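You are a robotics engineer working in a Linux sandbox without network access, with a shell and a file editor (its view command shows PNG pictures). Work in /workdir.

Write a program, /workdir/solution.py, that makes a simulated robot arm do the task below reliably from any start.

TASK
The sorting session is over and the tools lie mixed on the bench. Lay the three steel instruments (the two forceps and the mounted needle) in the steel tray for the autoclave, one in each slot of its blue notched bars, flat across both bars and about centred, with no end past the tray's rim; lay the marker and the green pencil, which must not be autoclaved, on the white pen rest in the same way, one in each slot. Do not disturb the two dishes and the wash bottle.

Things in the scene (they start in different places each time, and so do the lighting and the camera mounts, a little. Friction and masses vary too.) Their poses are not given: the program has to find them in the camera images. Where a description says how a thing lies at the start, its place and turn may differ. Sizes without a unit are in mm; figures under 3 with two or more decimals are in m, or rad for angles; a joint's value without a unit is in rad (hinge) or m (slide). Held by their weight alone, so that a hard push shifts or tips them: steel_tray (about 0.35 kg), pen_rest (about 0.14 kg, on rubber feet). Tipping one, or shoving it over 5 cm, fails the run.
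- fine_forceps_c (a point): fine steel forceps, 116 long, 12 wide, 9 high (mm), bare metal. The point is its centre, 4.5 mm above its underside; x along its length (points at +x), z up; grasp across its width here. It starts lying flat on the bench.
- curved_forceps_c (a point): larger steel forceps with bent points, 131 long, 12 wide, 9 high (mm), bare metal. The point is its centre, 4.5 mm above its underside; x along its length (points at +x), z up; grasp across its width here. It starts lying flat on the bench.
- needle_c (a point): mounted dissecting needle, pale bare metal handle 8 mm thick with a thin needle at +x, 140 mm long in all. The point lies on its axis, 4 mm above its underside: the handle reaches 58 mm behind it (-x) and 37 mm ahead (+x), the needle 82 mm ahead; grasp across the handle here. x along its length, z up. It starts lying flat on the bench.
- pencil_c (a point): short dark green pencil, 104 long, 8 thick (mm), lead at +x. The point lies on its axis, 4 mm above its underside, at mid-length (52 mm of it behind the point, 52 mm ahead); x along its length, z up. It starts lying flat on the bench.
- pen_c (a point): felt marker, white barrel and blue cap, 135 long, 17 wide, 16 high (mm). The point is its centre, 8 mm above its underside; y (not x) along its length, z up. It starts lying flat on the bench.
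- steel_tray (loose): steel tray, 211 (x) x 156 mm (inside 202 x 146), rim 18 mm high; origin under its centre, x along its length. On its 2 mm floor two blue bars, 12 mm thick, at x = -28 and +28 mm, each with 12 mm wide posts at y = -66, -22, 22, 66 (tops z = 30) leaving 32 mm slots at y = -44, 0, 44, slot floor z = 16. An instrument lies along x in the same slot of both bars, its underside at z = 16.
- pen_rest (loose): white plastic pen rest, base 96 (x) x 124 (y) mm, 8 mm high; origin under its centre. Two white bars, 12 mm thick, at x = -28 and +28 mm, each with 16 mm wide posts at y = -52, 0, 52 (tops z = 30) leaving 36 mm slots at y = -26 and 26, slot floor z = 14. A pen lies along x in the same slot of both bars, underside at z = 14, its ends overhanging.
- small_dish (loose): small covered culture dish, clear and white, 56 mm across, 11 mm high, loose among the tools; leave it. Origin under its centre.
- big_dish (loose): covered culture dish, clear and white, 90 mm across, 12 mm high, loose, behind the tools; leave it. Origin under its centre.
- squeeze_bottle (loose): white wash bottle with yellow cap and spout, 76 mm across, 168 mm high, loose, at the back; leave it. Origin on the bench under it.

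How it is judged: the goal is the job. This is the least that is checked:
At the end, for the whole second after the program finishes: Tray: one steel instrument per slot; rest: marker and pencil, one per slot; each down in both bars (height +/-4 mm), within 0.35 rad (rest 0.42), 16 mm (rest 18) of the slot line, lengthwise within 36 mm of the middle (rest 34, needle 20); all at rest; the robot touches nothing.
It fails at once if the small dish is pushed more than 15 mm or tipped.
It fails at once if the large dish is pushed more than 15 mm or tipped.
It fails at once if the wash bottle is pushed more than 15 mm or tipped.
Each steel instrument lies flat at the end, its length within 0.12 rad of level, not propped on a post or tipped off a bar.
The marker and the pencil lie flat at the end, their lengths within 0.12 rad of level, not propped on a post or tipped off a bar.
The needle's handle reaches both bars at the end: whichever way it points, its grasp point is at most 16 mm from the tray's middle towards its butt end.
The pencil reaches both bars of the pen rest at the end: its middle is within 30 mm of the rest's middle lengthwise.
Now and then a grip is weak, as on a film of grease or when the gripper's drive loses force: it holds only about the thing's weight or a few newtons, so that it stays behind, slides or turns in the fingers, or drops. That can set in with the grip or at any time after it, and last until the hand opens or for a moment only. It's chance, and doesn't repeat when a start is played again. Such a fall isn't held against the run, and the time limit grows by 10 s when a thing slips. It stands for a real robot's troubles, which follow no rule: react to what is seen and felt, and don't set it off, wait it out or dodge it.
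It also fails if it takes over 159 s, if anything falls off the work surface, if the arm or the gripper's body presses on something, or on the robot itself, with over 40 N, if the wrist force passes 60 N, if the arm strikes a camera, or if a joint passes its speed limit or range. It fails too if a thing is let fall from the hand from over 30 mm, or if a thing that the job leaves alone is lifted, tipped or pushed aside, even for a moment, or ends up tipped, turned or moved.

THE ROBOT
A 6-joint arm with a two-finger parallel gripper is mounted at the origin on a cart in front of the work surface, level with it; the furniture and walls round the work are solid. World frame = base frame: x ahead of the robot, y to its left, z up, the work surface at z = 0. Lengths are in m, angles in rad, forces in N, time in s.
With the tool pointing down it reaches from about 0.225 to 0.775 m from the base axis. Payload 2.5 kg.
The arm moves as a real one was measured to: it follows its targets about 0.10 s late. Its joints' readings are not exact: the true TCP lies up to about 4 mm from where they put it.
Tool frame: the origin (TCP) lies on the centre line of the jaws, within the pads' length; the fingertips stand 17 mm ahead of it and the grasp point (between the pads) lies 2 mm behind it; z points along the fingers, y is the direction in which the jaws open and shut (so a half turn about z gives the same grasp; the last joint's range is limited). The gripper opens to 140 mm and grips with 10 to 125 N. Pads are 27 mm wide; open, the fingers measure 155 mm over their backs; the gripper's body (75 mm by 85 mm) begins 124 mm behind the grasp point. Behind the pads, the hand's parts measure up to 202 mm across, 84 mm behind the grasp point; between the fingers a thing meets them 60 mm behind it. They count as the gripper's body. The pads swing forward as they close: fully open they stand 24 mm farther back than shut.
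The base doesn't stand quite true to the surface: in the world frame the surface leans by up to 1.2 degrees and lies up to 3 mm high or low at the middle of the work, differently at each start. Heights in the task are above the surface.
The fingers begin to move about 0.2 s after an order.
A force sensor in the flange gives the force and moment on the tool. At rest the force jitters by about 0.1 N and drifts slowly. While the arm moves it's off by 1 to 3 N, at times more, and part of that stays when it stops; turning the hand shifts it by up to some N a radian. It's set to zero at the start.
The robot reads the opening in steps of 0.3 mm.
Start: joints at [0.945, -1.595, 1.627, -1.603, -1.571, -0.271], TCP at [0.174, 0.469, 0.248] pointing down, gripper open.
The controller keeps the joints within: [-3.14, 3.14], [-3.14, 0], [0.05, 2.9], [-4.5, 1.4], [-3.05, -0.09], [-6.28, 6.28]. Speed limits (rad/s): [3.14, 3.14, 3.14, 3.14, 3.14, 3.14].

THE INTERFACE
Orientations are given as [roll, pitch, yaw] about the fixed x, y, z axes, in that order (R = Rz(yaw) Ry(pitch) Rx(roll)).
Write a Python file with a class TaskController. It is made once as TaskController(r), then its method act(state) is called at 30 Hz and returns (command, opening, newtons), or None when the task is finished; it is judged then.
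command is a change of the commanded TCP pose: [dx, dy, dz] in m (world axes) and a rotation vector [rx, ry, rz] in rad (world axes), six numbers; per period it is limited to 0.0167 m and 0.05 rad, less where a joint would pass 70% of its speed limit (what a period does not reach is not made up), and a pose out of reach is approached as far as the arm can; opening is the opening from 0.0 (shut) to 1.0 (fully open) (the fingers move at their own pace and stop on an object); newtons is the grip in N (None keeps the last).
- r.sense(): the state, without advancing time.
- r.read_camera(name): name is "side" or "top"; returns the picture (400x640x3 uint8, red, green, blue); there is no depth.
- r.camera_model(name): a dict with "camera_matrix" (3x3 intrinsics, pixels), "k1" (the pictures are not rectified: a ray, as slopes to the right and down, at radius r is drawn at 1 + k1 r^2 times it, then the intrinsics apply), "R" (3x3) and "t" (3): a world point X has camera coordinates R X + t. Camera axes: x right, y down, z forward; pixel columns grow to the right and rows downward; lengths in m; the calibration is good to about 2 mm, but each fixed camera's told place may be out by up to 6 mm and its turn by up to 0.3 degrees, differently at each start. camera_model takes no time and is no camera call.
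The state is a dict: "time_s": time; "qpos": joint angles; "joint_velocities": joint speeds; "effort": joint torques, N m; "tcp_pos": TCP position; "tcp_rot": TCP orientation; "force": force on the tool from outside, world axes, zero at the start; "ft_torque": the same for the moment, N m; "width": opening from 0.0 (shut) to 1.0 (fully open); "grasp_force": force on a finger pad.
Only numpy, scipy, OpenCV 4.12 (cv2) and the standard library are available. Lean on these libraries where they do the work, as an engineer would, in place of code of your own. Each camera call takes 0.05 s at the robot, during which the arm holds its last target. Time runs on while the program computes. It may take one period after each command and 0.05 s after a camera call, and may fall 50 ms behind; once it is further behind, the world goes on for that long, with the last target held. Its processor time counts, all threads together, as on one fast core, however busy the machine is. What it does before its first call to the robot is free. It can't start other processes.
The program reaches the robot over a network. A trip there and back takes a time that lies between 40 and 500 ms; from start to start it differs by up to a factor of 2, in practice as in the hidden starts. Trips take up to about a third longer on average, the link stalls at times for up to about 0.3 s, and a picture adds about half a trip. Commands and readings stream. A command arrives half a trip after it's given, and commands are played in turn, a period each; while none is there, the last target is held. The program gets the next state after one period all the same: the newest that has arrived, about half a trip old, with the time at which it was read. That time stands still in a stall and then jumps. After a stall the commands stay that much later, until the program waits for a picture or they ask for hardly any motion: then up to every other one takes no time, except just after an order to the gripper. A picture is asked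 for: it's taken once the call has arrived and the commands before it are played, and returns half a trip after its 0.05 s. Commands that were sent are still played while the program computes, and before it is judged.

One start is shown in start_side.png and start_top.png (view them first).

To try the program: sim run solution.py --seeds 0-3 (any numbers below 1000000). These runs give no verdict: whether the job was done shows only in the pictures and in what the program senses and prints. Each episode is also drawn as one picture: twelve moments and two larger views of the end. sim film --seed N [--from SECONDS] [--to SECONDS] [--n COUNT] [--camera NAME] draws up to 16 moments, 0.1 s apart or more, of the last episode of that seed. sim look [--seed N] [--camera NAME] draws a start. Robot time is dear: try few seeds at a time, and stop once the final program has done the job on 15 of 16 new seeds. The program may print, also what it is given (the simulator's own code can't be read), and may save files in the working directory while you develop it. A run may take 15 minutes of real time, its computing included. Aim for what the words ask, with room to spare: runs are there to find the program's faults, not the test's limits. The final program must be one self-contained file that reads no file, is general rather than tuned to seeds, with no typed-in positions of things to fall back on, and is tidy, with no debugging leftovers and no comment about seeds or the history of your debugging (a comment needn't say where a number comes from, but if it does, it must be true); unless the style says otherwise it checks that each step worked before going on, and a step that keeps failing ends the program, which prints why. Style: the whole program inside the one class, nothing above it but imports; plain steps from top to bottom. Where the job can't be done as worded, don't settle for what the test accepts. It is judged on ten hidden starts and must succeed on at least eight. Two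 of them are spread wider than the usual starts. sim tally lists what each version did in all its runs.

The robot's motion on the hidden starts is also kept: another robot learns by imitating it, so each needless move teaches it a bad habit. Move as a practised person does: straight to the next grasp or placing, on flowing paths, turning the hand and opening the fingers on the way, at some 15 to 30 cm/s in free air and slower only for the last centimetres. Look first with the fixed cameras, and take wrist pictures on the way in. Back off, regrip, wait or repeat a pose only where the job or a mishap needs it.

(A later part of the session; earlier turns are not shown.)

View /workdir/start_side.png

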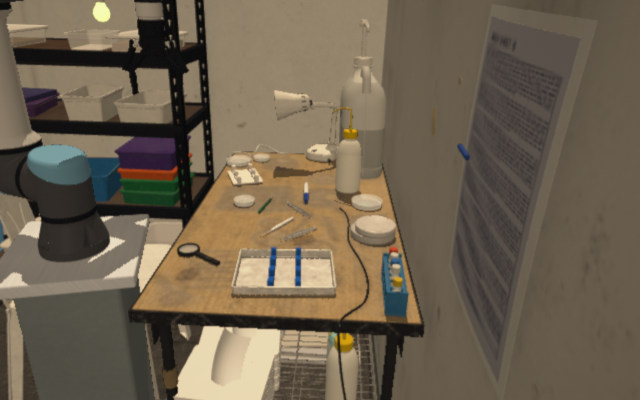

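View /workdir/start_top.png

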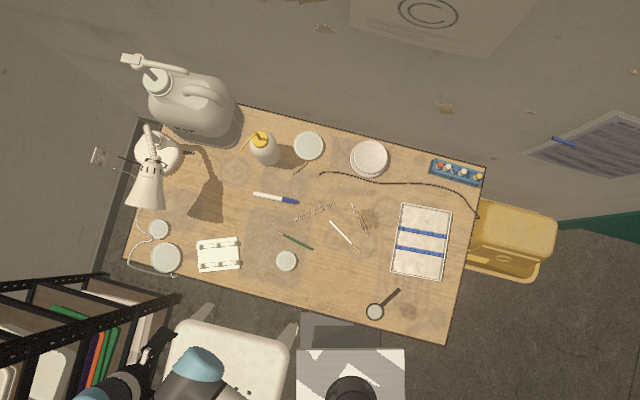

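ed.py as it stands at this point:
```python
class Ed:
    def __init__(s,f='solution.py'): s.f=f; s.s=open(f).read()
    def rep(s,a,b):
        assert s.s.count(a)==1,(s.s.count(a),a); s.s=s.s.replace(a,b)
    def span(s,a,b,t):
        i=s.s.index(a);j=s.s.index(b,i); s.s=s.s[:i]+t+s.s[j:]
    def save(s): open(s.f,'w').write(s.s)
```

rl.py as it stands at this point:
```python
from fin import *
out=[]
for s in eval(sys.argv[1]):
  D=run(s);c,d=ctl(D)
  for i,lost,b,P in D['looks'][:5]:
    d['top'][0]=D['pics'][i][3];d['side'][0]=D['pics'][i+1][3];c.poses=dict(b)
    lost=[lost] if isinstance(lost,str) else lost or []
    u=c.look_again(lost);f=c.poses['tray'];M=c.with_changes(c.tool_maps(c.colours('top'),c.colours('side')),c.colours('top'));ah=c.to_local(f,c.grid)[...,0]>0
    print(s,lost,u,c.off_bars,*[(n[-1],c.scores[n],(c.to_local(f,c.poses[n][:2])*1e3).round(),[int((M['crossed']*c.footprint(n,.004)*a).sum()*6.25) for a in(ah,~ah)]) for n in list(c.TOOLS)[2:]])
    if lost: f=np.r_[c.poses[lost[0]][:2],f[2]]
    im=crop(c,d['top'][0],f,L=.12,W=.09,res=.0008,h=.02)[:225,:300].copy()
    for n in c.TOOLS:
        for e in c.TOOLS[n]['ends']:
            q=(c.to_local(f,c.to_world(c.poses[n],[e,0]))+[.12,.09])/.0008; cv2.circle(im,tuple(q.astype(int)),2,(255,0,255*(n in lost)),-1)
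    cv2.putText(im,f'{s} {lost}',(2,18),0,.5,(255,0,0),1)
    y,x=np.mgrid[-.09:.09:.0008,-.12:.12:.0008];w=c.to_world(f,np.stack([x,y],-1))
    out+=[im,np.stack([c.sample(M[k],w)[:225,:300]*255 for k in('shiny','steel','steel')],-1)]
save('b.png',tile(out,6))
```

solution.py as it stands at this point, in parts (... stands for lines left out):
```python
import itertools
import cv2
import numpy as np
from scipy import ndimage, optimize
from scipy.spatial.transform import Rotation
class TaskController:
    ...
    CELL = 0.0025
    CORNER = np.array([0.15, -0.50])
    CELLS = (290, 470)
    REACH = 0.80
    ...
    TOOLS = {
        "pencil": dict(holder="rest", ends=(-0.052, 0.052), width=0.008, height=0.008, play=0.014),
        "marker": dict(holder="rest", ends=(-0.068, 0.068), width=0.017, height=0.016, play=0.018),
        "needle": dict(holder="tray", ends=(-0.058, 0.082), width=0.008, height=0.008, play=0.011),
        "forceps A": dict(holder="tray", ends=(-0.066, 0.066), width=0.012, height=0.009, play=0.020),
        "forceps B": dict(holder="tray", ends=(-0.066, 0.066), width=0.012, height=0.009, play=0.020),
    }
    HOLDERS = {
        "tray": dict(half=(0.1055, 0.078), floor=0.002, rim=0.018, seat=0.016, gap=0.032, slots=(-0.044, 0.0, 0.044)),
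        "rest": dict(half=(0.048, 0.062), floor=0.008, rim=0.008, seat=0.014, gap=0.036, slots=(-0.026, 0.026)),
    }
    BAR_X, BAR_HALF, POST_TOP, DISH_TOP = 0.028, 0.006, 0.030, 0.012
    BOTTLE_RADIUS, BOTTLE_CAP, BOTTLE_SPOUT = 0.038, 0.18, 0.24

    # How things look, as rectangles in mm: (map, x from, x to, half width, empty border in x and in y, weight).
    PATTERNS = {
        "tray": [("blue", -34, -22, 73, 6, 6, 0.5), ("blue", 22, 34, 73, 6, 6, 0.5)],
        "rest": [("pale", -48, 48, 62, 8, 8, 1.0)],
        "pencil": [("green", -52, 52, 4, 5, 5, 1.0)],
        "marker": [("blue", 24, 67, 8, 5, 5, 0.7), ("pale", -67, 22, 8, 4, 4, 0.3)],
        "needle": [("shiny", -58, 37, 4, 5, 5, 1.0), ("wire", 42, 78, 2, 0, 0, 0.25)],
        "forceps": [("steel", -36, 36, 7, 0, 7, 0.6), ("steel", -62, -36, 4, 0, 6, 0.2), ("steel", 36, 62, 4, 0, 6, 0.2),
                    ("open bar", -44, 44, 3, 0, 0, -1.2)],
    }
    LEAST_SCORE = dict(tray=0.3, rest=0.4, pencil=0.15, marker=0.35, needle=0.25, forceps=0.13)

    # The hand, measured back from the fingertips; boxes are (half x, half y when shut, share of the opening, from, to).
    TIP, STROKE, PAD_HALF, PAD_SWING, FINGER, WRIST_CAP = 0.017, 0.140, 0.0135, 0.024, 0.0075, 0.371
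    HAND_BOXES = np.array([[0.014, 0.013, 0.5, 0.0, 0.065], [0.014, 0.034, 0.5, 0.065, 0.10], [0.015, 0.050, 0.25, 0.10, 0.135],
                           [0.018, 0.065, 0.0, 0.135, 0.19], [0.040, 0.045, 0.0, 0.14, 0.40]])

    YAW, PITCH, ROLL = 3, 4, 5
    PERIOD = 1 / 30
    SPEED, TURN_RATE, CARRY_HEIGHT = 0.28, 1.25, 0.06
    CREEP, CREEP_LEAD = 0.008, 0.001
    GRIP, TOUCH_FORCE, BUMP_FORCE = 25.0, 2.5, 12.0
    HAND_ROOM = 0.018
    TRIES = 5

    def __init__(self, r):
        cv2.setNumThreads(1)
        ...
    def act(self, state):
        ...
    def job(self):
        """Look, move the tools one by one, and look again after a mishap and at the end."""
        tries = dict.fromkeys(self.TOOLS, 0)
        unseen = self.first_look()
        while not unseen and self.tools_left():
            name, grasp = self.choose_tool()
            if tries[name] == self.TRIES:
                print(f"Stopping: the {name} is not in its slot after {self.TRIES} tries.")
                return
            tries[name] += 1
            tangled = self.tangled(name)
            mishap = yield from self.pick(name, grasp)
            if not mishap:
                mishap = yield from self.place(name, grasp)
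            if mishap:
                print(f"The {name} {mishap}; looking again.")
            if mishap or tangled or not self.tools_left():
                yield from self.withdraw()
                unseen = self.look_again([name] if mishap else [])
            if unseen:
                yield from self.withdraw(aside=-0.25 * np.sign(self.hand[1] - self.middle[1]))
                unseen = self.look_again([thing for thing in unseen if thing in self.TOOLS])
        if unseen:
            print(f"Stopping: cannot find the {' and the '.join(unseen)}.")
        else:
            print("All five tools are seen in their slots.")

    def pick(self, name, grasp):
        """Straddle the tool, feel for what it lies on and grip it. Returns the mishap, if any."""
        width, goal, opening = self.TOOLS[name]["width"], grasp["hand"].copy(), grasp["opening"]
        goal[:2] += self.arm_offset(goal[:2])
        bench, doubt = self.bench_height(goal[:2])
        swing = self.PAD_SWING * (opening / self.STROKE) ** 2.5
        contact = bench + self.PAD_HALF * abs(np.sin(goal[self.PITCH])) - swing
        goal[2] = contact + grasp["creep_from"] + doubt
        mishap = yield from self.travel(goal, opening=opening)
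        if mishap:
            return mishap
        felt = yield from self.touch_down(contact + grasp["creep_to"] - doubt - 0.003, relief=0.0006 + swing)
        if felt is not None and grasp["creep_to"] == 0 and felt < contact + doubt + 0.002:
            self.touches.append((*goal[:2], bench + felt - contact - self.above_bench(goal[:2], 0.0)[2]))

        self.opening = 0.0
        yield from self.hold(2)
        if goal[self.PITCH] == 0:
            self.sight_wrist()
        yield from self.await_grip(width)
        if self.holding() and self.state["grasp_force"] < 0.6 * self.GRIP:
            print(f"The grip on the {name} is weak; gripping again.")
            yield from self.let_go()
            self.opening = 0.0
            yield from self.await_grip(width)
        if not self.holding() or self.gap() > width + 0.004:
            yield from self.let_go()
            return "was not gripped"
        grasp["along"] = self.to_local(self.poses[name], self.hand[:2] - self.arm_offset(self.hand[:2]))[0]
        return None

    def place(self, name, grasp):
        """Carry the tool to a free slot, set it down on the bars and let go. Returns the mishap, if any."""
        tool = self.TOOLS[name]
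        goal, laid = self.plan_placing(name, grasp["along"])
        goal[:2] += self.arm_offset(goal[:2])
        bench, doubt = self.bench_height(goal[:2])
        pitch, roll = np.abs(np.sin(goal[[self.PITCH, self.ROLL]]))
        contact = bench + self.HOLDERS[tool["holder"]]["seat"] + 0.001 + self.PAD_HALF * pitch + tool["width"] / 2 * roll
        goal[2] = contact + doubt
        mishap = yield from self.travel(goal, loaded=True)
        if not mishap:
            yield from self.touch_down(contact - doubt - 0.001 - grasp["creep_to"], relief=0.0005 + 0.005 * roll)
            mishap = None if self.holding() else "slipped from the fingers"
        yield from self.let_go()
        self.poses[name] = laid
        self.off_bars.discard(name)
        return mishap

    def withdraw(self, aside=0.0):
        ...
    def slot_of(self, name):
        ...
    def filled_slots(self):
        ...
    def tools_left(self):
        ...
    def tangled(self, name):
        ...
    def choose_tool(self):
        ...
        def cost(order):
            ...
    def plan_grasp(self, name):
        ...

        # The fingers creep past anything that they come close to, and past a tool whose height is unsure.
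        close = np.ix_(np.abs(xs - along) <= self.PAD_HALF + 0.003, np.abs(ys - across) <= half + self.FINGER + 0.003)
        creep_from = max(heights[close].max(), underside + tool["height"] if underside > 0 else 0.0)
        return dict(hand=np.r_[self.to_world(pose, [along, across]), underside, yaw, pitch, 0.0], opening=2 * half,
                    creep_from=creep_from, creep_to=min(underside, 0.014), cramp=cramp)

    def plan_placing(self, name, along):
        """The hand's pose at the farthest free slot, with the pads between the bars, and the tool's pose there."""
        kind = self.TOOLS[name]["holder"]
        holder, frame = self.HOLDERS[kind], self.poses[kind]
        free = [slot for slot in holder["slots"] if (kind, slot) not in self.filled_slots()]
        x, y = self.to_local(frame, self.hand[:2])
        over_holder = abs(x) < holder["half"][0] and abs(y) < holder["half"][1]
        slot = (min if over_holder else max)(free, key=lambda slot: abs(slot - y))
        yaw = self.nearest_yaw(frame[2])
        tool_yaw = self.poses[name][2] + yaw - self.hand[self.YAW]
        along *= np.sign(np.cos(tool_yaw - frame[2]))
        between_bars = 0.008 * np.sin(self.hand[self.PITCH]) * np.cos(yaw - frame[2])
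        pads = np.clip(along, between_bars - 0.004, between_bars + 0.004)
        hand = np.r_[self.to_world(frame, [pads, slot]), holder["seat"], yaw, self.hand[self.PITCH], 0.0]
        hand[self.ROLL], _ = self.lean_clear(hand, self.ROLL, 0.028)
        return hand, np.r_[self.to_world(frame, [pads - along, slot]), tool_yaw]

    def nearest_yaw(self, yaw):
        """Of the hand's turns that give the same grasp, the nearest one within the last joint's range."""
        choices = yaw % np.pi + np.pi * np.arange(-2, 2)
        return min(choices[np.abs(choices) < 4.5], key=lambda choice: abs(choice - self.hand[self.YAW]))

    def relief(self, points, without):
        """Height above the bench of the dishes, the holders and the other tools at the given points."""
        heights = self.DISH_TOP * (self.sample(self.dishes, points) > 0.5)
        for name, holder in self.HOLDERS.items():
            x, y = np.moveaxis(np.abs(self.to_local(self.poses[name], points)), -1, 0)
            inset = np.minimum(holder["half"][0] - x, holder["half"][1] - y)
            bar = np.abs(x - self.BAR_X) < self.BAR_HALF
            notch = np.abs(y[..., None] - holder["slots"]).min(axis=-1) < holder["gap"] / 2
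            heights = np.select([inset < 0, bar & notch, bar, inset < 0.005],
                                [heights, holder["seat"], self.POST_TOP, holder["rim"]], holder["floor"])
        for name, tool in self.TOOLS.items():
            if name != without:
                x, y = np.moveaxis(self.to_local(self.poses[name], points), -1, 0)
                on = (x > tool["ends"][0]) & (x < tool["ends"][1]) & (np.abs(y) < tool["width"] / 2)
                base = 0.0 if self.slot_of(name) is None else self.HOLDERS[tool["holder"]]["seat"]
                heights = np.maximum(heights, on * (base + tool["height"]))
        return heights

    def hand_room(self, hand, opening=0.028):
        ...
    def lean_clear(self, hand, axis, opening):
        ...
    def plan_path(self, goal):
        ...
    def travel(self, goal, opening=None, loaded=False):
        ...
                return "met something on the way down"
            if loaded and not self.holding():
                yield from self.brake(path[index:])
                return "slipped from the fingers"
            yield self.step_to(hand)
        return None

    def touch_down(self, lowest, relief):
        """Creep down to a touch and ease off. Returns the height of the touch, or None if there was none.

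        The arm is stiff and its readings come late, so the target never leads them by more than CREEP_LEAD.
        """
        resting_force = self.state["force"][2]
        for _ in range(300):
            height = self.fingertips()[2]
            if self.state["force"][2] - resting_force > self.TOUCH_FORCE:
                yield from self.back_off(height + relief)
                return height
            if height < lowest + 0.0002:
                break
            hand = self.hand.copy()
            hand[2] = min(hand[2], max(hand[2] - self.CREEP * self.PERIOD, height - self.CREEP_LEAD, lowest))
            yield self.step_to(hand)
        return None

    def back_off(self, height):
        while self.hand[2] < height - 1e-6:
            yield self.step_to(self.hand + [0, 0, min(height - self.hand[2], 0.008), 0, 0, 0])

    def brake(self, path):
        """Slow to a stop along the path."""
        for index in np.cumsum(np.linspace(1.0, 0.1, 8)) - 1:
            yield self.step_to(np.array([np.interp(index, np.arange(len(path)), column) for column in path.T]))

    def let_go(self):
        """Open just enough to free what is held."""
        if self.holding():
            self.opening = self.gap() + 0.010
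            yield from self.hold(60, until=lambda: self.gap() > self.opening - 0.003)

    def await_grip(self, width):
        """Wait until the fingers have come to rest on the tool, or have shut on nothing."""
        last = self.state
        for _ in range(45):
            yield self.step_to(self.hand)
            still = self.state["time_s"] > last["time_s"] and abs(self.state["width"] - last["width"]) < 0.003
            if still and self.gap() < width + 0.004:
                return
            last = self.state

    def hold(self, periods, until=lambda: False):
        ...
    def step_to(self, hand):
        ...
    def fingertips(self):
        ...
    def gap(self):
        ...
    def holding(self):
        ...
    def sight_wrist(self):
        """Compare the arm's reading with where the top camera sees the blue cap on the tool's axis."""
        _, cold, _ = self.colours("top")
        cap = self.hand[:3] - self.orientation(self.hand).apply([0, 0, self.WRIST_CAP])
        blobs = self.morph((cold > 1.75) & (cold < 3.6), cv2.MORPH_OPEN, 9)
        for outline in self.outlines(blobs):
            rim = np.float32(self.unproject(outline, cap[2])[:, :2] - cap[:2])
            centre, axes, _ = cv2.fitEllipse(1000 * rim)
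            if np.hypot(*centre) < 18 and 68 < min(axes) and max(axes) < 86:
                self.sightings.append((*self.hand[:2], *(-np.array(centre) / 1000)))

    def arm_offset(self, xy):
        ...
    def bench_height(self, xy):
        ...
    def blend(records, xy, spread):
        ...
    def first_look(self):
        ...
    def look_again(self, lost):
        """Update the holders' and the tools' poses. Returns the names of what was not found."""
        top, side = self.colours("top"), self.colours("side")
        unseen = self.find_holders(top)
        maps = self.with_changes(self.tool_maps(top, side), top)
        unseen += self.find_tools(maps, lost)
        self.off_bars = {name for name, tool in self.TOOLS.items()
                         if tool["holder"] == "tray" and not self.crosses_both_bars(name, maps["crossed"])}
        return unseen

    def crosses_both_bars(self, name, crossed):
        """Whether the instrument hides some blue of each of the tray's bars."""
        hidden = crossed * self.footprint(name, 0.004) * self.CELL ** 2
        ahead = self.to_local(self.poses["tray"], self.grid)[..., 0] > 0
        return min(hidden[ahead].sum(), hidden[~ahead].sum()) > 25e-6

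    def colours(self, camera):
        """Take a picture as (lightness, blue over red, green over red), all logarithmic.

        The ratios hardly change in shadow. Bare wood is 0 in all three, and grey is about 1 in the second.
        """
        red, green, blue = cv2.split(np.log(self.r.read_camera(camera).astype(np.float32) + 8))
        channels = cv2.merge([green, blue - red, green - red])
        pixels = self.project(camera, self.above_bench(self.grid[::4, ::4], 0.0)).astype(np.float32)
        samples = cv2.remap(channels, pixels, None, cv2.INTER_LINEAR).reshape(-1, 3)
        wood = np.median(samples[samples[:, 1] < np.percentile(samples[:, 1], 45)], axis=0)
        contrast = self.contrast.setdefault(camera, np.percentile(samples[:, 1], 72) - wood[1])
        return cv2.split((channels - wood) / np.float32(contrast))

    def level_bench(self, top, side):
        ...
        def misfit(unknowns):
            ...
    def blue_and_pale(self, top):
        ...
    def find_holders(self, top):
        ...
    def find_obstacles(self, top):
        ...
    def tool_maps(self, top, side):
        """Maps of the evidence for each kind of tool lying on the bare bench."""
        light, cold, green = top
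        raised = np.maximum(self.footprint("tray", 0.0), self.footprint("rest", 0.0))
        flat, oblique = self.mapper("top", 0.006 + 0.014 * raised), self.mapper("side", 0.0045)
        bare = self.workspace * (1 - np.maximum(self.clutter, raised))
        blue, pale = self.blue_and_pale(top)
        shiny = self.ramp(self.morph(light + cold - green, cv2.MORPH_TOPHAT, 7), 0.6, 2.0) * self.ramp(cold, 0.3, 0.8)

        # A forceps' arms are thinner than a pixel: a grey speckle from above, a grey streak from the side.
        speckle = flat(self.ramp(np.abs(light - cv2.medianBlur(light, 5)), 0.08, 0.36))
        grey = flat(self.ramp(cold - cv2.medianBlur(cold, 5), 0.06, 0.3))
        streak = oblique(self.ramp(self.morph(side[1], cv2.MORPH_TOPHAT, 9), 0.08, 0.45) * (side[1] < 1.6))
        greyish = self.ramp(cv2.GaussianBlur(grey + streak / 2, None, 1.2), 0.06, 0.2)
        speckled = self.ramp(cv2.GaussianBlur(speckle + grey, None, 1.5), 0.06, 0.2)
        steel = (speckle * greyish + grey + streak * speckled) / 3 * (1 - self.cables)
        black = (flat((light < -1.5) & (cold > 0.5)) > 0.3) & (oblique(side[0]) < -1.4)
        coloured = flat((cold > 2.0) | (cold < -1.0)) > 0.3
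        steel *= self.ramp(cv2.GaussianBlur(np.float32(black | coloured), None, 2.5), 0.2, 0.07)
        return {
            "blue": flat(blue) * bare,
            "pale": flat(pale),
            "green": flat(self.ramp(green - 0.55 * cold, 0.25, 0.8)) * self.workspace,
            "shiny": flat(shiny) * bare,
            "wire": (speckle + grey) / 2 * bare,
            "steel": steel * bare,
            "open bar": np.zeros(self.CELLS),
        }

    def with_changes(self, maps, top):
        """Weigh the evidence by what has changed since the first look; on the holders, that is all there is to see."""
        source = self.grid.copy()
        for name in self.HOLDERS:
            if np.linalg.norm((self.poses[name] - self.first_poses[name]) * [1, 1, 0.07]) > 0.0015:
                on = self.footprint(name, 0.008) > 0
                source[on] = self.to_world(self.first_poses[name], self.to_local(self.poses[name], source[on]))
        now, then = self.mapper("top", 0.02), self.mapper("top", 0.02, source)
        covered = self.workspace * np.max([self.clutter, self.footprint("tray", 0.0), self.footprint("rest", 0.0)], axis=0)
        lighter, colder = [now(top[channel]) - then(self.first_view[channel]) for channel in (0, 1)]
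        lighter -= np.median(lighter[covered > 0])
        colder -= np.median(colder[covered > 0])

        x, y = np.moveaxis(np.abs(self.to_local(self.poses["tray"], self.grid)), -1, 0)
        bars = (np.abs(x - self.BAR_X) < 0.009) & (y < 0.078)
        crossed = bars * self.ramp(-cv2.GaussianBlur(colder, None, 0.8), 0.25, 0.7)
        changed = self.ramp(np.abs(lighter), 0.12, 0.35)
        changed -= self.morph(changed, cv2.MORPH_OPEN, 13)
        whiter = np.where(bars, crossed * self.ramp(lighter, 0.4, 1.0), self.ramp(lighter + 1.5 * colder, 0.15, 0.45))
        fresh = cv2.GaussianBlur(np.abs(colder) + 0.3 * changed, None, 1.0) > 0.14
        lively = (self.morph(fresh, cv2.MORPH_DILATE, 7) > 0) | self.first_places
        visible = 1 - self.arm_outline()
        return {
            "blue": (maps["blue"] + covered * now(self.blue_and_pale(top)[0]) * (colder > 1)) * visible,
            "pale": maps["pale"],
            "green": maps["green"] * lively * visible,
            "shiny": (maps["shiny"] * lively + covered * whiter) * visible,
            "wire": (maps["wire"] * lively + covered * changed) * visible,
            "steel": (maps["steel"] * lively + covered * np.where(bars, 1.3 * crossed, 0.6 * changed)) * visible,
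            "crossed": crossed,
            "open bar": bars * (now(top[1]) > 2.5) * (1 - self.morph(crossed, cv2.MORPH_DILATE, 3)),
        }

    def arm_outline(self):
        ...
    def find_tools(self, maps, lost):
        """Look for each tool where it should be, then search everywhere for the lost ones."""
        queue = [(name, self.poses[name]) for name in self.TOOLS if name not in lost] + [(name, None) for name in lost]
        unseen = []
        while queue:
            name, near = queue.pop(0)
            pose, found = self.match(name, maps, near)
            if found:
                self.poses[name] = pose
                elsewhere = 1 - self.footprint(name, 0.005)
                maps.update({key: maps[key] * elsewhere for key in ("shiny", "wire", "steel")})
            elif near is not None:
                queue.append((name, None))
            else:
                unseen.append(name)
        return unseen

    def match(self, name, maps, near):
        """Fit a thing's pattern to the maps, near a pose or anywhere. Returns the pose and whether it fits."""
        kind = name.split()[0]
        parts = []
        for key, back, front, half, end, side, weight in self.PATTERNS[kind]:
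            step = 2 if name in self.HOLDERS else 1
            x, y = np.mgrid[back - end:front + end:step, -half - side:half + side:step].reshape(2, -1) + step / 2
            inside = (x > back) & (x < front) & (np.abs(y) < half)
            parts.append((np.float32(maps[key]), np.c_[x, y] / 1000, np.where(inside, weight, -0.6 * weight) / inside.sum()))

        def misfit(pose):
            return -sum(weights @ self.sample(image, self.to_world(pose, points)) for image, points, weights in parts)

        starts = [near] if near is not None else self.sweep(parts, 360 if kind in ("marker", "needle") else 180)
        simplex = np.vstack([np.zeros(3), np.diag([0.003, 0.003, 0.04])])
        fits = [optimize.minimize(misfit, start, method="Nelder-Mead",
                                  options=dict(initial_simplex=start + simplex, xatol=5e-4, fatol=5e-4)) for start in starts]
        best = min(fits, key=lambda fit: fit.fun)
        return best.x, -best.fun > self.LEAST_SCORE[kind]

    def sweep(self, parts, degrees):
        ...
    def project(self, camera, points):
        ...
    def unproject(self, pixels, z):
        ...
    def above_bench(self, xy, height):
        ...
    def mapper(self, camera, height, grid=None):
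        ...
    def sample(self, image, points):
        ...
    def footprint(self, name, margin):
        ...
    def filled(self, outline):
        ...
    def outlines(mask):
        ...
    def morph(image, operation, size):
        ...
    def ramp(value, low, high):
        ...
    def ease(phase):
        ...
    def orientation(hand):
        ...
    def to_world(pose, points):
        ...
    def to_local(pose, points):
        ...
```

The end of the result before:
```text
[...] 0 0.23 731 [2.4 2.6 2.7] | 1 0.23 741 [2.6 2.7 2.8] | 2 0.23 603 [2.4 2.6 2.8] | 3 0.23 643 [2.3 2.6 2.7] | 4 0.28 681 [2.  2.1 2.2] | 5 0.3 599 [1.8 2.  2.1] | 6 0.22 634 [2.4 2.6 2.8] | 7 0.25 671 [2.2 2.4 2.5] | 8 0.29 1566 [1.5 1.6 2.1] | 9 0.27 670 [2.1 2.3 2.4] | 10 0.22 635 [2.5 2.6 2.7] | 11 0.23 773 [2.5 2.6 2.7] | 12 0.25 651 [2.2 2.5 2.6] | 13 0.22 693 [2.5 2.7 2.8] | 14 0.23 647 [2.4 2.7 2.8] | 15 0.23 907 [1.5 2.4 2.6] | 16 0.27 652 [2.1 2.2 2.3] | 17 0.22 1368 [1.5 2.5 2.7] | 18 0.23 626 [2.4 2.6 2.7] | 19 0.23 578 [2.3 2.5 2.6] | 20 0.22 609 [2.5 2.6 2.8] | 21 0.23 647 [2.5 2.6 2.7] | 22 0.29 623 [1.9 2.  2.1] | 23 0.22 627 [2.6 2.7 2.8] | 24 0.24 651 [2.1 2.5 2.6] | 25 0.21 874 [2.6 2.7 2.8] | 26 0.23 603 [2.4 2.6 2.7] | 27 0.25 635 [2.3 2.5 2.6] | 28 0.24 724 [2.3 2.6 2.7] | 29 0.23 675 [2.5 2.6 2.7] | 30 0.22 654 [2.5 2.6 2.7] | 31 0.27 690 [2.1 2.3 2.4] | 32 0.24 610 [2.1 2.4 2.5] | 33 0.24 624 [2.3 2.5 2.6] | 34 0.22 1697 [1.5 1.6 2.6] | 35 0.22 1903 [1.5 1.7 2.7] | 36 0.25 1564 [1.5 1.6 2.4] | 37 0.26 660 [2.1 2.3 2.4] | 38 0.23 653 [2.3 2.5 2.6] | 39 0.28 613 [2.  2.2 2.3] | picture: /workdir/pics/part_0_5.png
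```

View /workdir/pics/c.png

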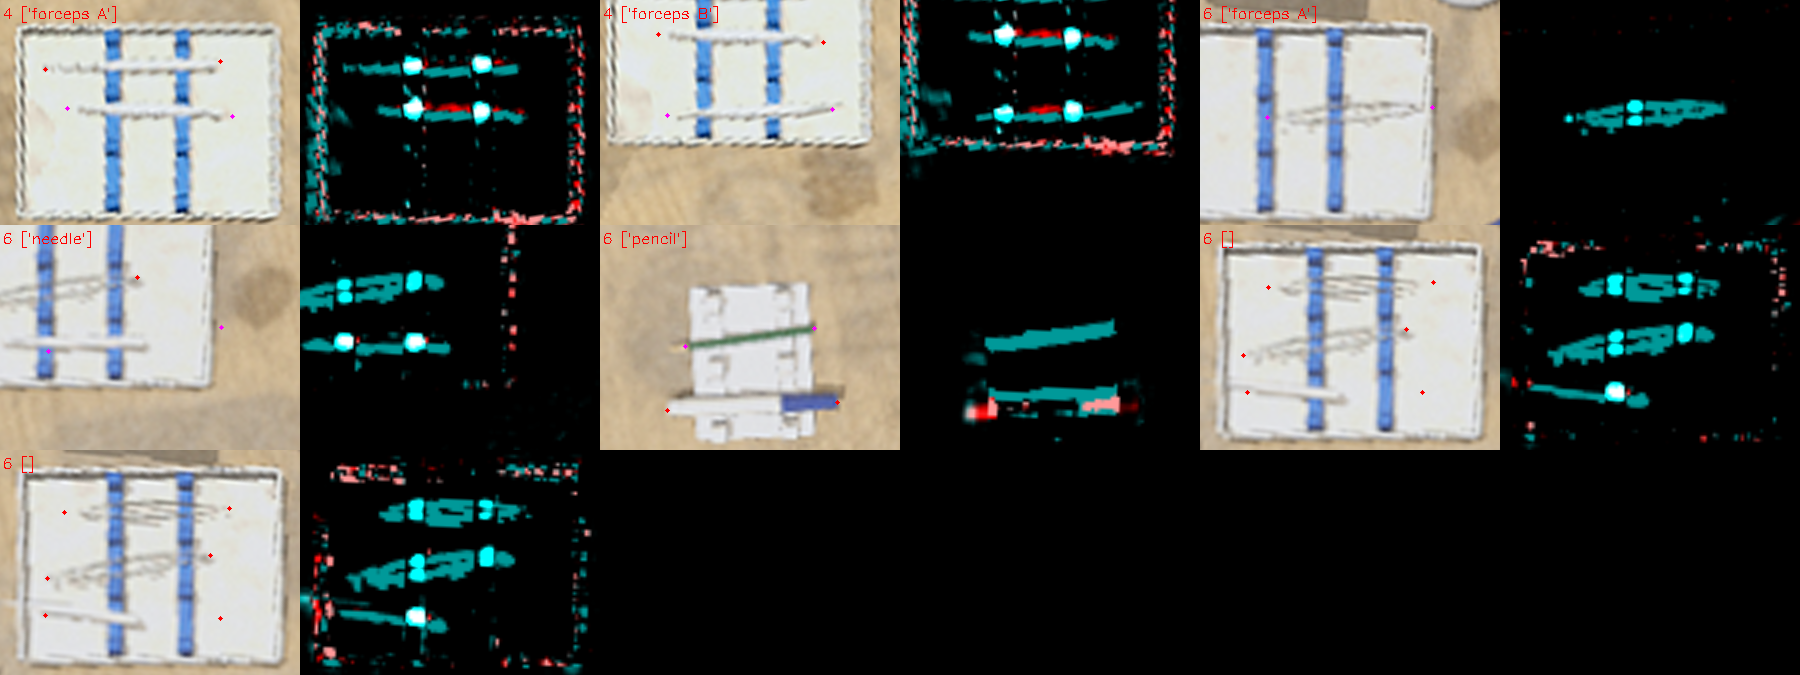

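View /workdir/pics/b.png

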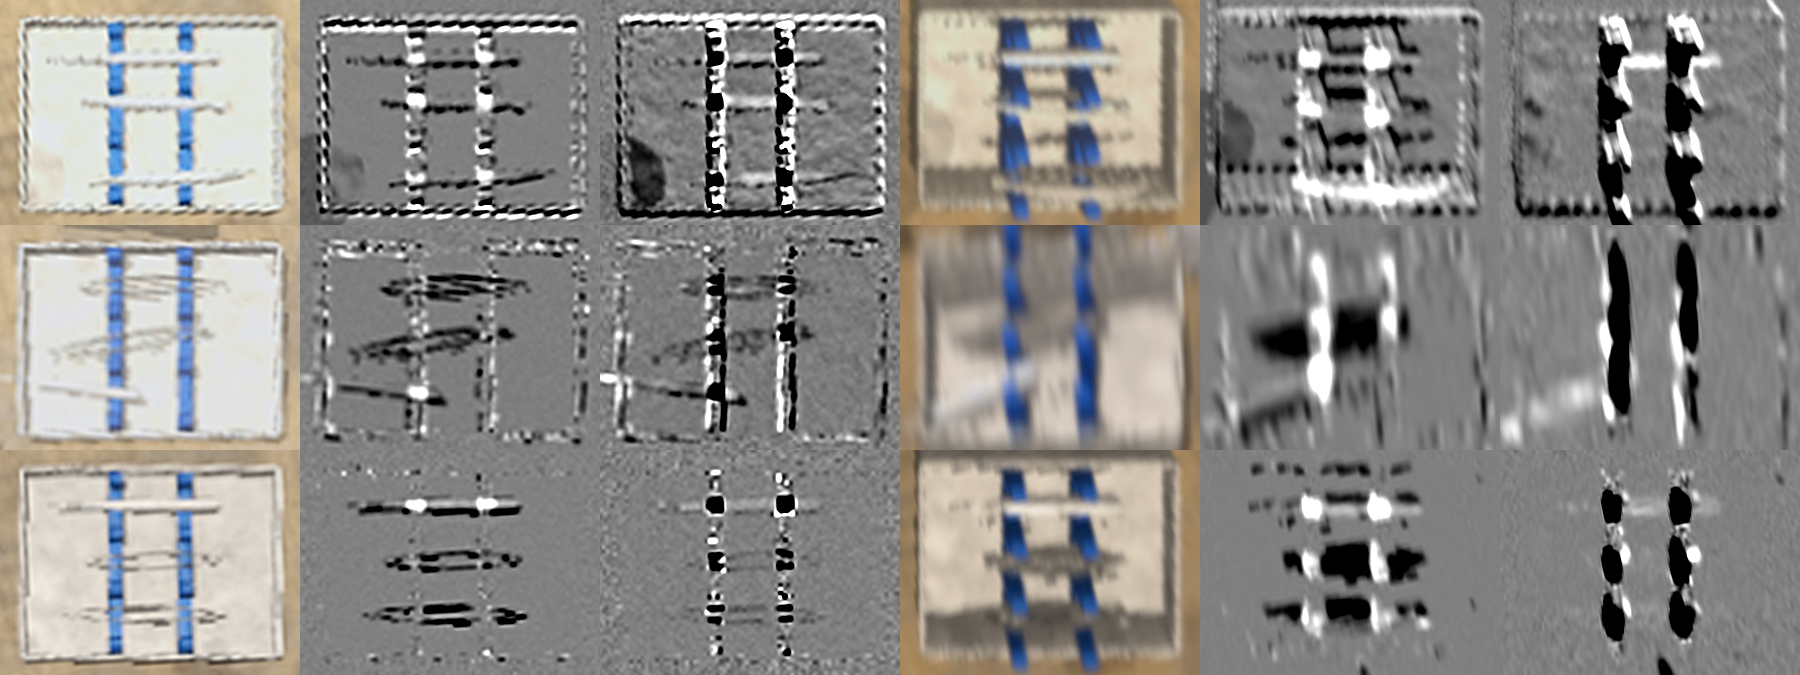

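```bash
cd /workdir; export OMP_NUM_THREADS=1; python3 - <<'E'
from ed import *
e=Ed()
e.span('        "needle": [("shiny"','    LEAST_SCORE','''        "needle": [("shiny", -58, 37, 4, 5, 5, 1.0), ("wire", 42, 78, 2, 0, 0, 0.25),
                   ("changed", -58, 37, 8, 10, 0, 0.35), ("changed", 37, 78, 8, 0, 0, 0.08),
                   ("crossed", -58, 37, 4, 0, 4, 0.6), ("open bar", -55, 34, 2, 0, 0, -1.5)],
        "forceps": [("steel", -36, 36, 7, 0, 7, 0.6), ("steel", -62, -36, 4, 0, 6, 0.2), ("steel", 36, 62, 4, 0, 6, 0.2),
                    ("changed", -60, 60, 5, 0, 0, 0.12), ("changed", -60, 60, 15, 10, 0, 0.25),
                    ("crossed", -54, 54, 6, 0, 4, 1.0), ("open bar", -44, 44, 3, 0, 0, -1.2)],
    }
''')
e.rep('''            step = 2 if name in self.HOLDERS else 1
''','''            if key not in maps:
                continue
            step = 2 if name in self.HOLDERS else 1
''')
e.rep('''            "open bar": np.zeros(self.CELLS),
''','')
e.span('            "wire": (maps["wire"]','            "crossed": crossed','''            "wire": maps["wire"] * lively * visible,
            "steel": maps["steel"] * lively * visible,
            "changed": covered * np.where(bars, crossed, changed) * visible,
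''')
e.rep('''maps.update({key: maps[key] * elsewhere for key in ("shiny", "wire", "steel")})''','''maps = {key: image if key in ("pale", "open bar") else image * elsewhere for key, image in maps.items()}''')
e.span('        unseen += self.find_tools(maps, lost)','    def crosses_both','''        missing = self.find_tools(maps, lost)
        unsure = [name for name in self.not_on_bars(maps["crossed"]) if name not in lost]
        if unsure:
            missing = self.find_tools(maps, unsure + lost)
        self.off_bars = set(self.not_on_bars(maps["crossed"]))
        return unseen + missing

''')
e.span('    def crosses_both','    def colours','''    def not_on_bars(self, crossed):
        """The instruments that seem to lie in a slot, yet do not hide some blue of both bars."""
        ahead = self.to_local(self.poses["tray"], self.grid)[..., 0] > 0
        hidden = {name: crossed * self.footprint(name, 0.004) * self.CELL ** 2 for name, tool in self.TOOLS.items()
                  if tool["holder"] == "tray" and self.slot_of(name) is not None}
        return [name for name, area in hidden.items() if min(area[ahead].sum(), area[~ahead].sum()) < 25e-6]

''')
e.span('        _, cold, _ = self.colours("top")','        for outline in self.outlines(blobs)','''        _, _, green = self.colours("top")
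        cap = self.hand[:3] + [0, 0, self.WRIST_CAP]
        tint = np.median(cv2.getRectSubPix(green, (9, 9), tuple(self.project("top", cap))))
        blobs = self.morph((green > 0.68 * tint) & (green < 1.6 * tint), cv2.MORPH_OPEN, 9)
''')
e.rep('''            rim = np.float32(self.unproject(outline, cap[2])[:, :2] - cap[:2])
            centre, axes, _ = cv2.fitEllipse(1000 * rim)
            if np.hypot(*centre) < 18 and 68 < min(axes) and max(axes) < 86:
                self.sightings.append((*self.hand[:2], *(-np.array(centre) / 1000)))
''','''            if cv2.contourArea(outline) > 400:
                rim = self.unproject(outline, cap[2])[:, :2] - cap[:2]
                centre, axes, _ = cv2.fitEllipse(np.float32(1000 * rim))
                if np.hypot(*centre) < 20 and 68 < min(axes) and max(axes) < 86:
                    self.sightings.append((*self.hand[:2], *(-np.array(centre) / 1000)))
''')
e.rep('tangled = self.tangled(name)','untidy = self.tangled(name) or grasp["creep_to"] > 0');e.rep('mishap or tangled or','mishap or untidy or')
e.span('    def plan_placing','    def nearest_yaw','''    def plan_placing(self, name, along):
        """The hand's pose at a free slot, the tool's pose there, and the height of whatever they may meet."""
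        tool = self.TOOLS[name]
        holder, frame = self.HOLDERS[tool["holder"]], self.poses[tool["holder"]]
        yaw = self.nearest_yaw(frame[2])
        tool_yaw = self.poses[name][2] + yaw - self.hand[self.YAW]
        along *= np.sign(np.cos(tool_yaw - frame[2]))
        between_bars = 0.008 * np.sin(self.hand[self.PITCH]) * np.cos(yaw - frame[2])
        excess = along - np.clip(along, between_bars - 0.003, between_bars + 0.003)
        pads = along - np.clip(excess, -0.004, 0.004)
        fingers = np.mgrid[-1:1:15j, -1:1:15j].reshape(2, -1).T * [self.PAD_HALF + 0.003, tool["width"] / 2 + self.FINGER + 0.005]
        taken_up = np.vstack([fingers + [pads - between_bars, 0], np.linspace([-0.06, 0], [0.06, 0], 60)])

        # Fill the far slots first, so that nothing is carried over a laid tool; a stray goes in the nearest.
        x, y = self.to_local(frame, self.hand[:2])
        nearness = 1 if abs(x) < holder["half"][0] and abs(y) < holder["half"][1] else -1
        highest, _, slot = min((self.relief(self.to_world(frame, taken_up + [0, slot]), name).max(), nearness * abs(slot - y), slot)
                               for slot in holder["slots"] if (tool["holder"], slot) not in self.filled_slots())
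        hand = np.r_[self.to_world(frame, [pads, slot]), holder["seat"], yaw, self.hand[self.PITCH], 0.0]
        hand[self.ROLL], _ = self.lean_clear(hand, self.ROLL, 0.028)
        return hand, np.r_[self.to_world(frame, [pads - along, slot]), tool_yaw], highest

''')
e.rep('''                base = 0.0 if self.slot_of(name) is None else self.HOLDERS[tool["holder"]]["seat"]
                heights = np.maximum(heights, on * (base + tool["height"]))
        return heights
''','''                heights = np.maximum(heights, on * (self.highest_support(name) + tool["height"]))
        return heights

    def highest_support(self, name):
        """How high a tool's underside may be: on the seat in a slot, on the posts elsewhere on a holder."""
        if self.slot_of(name) is not None:
            return self.HOLDERS[self.TOOLS[name]["holder"]]["seat"]
        return self.POST_TOP * any((np.abs(self.to_local(self.poses[kind], self.poses[name][:2])) < holder["half"]).all()
                                   for kind, holder in self.HOLDERS.items())
''')
e.span('        goal, laid = self.plan_placing','        self.poses[name] = laid','''        seat = self.HOLDERS[tool["holder"]]["seat"]
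        goal, laid, highest = self.plan_placing(name, grasp["along"])
        goal[:2] += self.arm_offset(goal[:2])
        bench, doubt = self.bench_height(goal[:2])
        pitch, roll = np.abs(np.sin(goal[[self.PITCH, self.ROLL]]))
        contact = bench + seat + 0.001 + self.PAD_HALF * pitch + tool["width"] / 2 * roll
        creep_from = contact + doubt + max(highest - seat, 0.0)

        # The arc ends high enough that fingers which have just lost the tool do not come down on it.
        goal[2] = max(creep_from, contact + tool["height"] - 0.001)
        mishap = yield from self.travel(goal, loaded=True)
        if not mishap:
            lowest = contact - doubt - 0.001 - grasp["creep_to"]
            yield from self.touch_down(creep_from, lowest, relief=0.0005 + 0.005 * roll, loaded=True)
            mishap = None if self.holding() else "slipped from the fingers"
        yield from self.let_go(0.005 if highest > seat else 0.010)
''')
e.rep('''        felt = yield from self.touch_down(contact + grasp["creep_to"] - doubt - 0.003, relief''','''        lowest = contact + (grasp["creep_to"] or -0.003) - doubt
        felt = yield from self.touch_down(goal[2], lowest, relief''')
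e.span('    def touch_down','    def back_off','''    def touch_down(self, creep_from, lowest, relief, loaded=False):
        """Sink, then creep down to a touch and ease off. Returns the height of the touch, or None if there was none.

        The arm is stiff and its readings come late, so the target is kept only a little ahead of them.
        """
        resting_force = self.state["force"][2]
        for _ in range(450):
            height = self.fingertips()[2]
            if self.state["force"][2] - resting_force > self.TOUCH_FORCE or (loaded and not self.holding()):
                yield from self.back_off(height + relief)
                return height
            if height < lowest + 0.0002:
                break
            sink = max(self.hand[2] - self.SINK * self.PERIOD, height - self.SINK_LEAD, creep_from)
            creep = max(self.hand[2] - self.CREEP * self.PERIOD, height - self.CREEP_LEAD, lowest)
            yield self.step_to(np.r_[self.hand[:2], min(self.hand[2], sink, creep), self.hand[3:]])
        return None

''')
e.rep('CREEP, CREEP_LEAD = 0.008, 0.001','SINK, SINK_LEAD, CREEP, CREEP_LEAD = 0.03, 0.005, 0.008, 0.0011')
e.rep('''        """Slow to a stop along the path."""
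''','''        """Slow to a stop along the path, without going any lower."""
        path[:, 2] = np.maximum(path[:, 2], self.hand[2])
''')
e.span('    def let_go','    def await_grip','''    def let_go(self, slack=0.010):
        """Open just enough to free what is held."""
        if self.holding():
            self.opening = self.gap() + slack
            yield from self.hold(60, until=lambda: self.gap() > self.opening - 0.3 * slack)

''')
e.save()
e=Ed('wrap.txt')
e.rep('def touch_down(s,lowest,relief):\n        z=s.hand[2];','def touch_down(s,z,lowest,relief,loaded=False):\n        ');e.rep('super().touch_down(lowest,relief)','super().touch_down(z,lowest,relief,loaded)')
e.rep("            f=s.poses[t['holder']]\n","            f=s.poses[t['holder']]\n            if np.abs(s.poses[n]-b[n])[:2].max()<.001: continue\n")
e.rep("        return u\n","        s.dump(); return u\n")
e.save()
e=Ed('rl.py');e.rep("('shiny','steel','steel')","('shiny','steel','changed')");e.save()
E
python3 rl.py '[0,1,15,20,25,2,3,4,6]'
```

View /workdir/pics/b.png

```text
0 [] [] set() ('e', 0.81, array([-1., 41.]), [172, 198]) ('A', 0.34, array([-0.,  1.]), [188, 151]) ('B', 0.37, array([ -9., -44.]), [213, 214])
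1 ['marker'] [] set() ('e', 0.85, array([267., 465.]), [0, 0]) ('A', 0.4, array([103., 319.]), [0, 0]) ('B', 0.36, array([  7., 322.]), [0, 0])
1 [] [] set() ('e', 0.92, array([-4., 44.]), [186, 179]) ('A', 0.35, array([-4.,  2.]), [200, 158]) ('B', 0.36, array([ -2., -40.]), [179, 216])
15 [] [] set() ('e', 0.52, array([-8., -1.]), [191, 165]) ('A', 0.2, array([-3., 48.]), [116, 76]) ('B', 0.24, array([ -0., -46.]), [95, 150])
20 [] [] set() ('e', 0.94, array([ 3., -5.]), [181, 162]) ('A', 0.36, array([ 2., 47.]), [212, 200]) ('B', 0.35, array([ -0., -43.]), [168, 231])
25 [] [] set() ('e', 0.98, array([ -1., -45.]), [227, 188]) ('A', 0.36, array([ 4., -5.]), [220, 218]) ('B', 0.36, array([-4., 42.]), [237, 223])
2 ['pencil'] [] set() ('e', 0.87, array([-52., 143.]), [0, 0]) ('A', 0.44, array([-124.,  344.]), [0, 0]) ('B', 0.28, array([-142.,  127.]), [0, 0])
2 ['forceps A'] [] set() ('e', 0.88, array([-52., 143.]), [0, 0]) ('A', 0.18, array([-37., -14.]), [4, 77]) ('B', 0.27, array([-142.,  127.]), [0, 0])
2 ['forceps A'] [] set() ('e', 0.88, array([-52., 143.]), [0, 0]) ('A', 0.19, array([-37., -14.]), [0, 88]) ('B', 0.27, array([-142.,  128.]), [0, 0])
2 ['forceps A'] [] set() ('e', 0.94, array([ -2., -47.]), [165, 204]) ('A', 0.13, array([143., 436.]), [0, 0]) ('B', 0.34, array([-9., -5.]), [167, 249])
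2 ['forceps B'] [] set() ('e', 0.94, array([ -2., -47.]), [165, 204]) ('A', 0.28, array([-34., -13.]), [56, 235]) ('B', 0.16, array([ -6., -10.]), [164, 208])
3 ['forceps A'] [] set() ('e', 0.88, array([  1., -47.]), [192, 191]) ('A', 0.32, array([ -3., 153.]), [0, 0]) ('B', 0.25, array([ 3., -1.]), [134, 135])
3 [] [] set() ('e', 0.87, array([  1., -47.]), [193, 193]) ('A', 0.23, array([ 3., 40.]), [118, 101]) ('B', 0.24, array([ 0., -0.]), [133, 136])
4 ['forceps A'] [] set() ('e', 0.59, array([  0., -44.]), [179, 175]) ('A', 0.34, array([ 3., -7.]), [186, 207]) ('B', 0.26, array([256., 402.]), [0, 0])
4 ['forceps B'] [] set() ('e', 0.58, array([ -0., -44.]), [180, 176]) ('A', 0.34, array([ 4., -7.]), [188, 200]) ('B', 0.35, array([14., 53.]), [206, 167])
6 ['forceps A'] [] set() ('e', 0.81, array([ 38., 381.]), [0, 0]) ('A', 0.24, array([41., -9.]), [155, 24]) ('B', 0.33, array([  6., 225.]), [0, 0])
6 ['needle'] [] set() ('e', 0.55, array([-2., 45.]), [203, 182]) ('A', 0.34, array([-16.,   5.]), [159, 163]) ('B', 0.33, array([  6., 225.]), [0, 0])
6 ['pencil'] [] set() ('e', 0.32, array([-56.,  43.]), [0, 194]) ('A', 0.33, array([-16.,   6.]), [161, 136]) ('B', 0.31, array([  0., -44.]), [142, 174])
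6 [] [] set() ('e', 0.37, array([-54.,  40.]), [0, 210]) ('A', 0.35, array([-17.,   5.]), [156, 176]) ('B', 0.3, array([ -3., -43.]), [139, 170])
6 [] [] set() ('e', 0.42, array([-51.,  40.]), [0, 224]) ('A', 0.36, array([-15.,   6.]), [165, 191]) ('B', 0.31, array([  3., -43.]), [125, 178])
```

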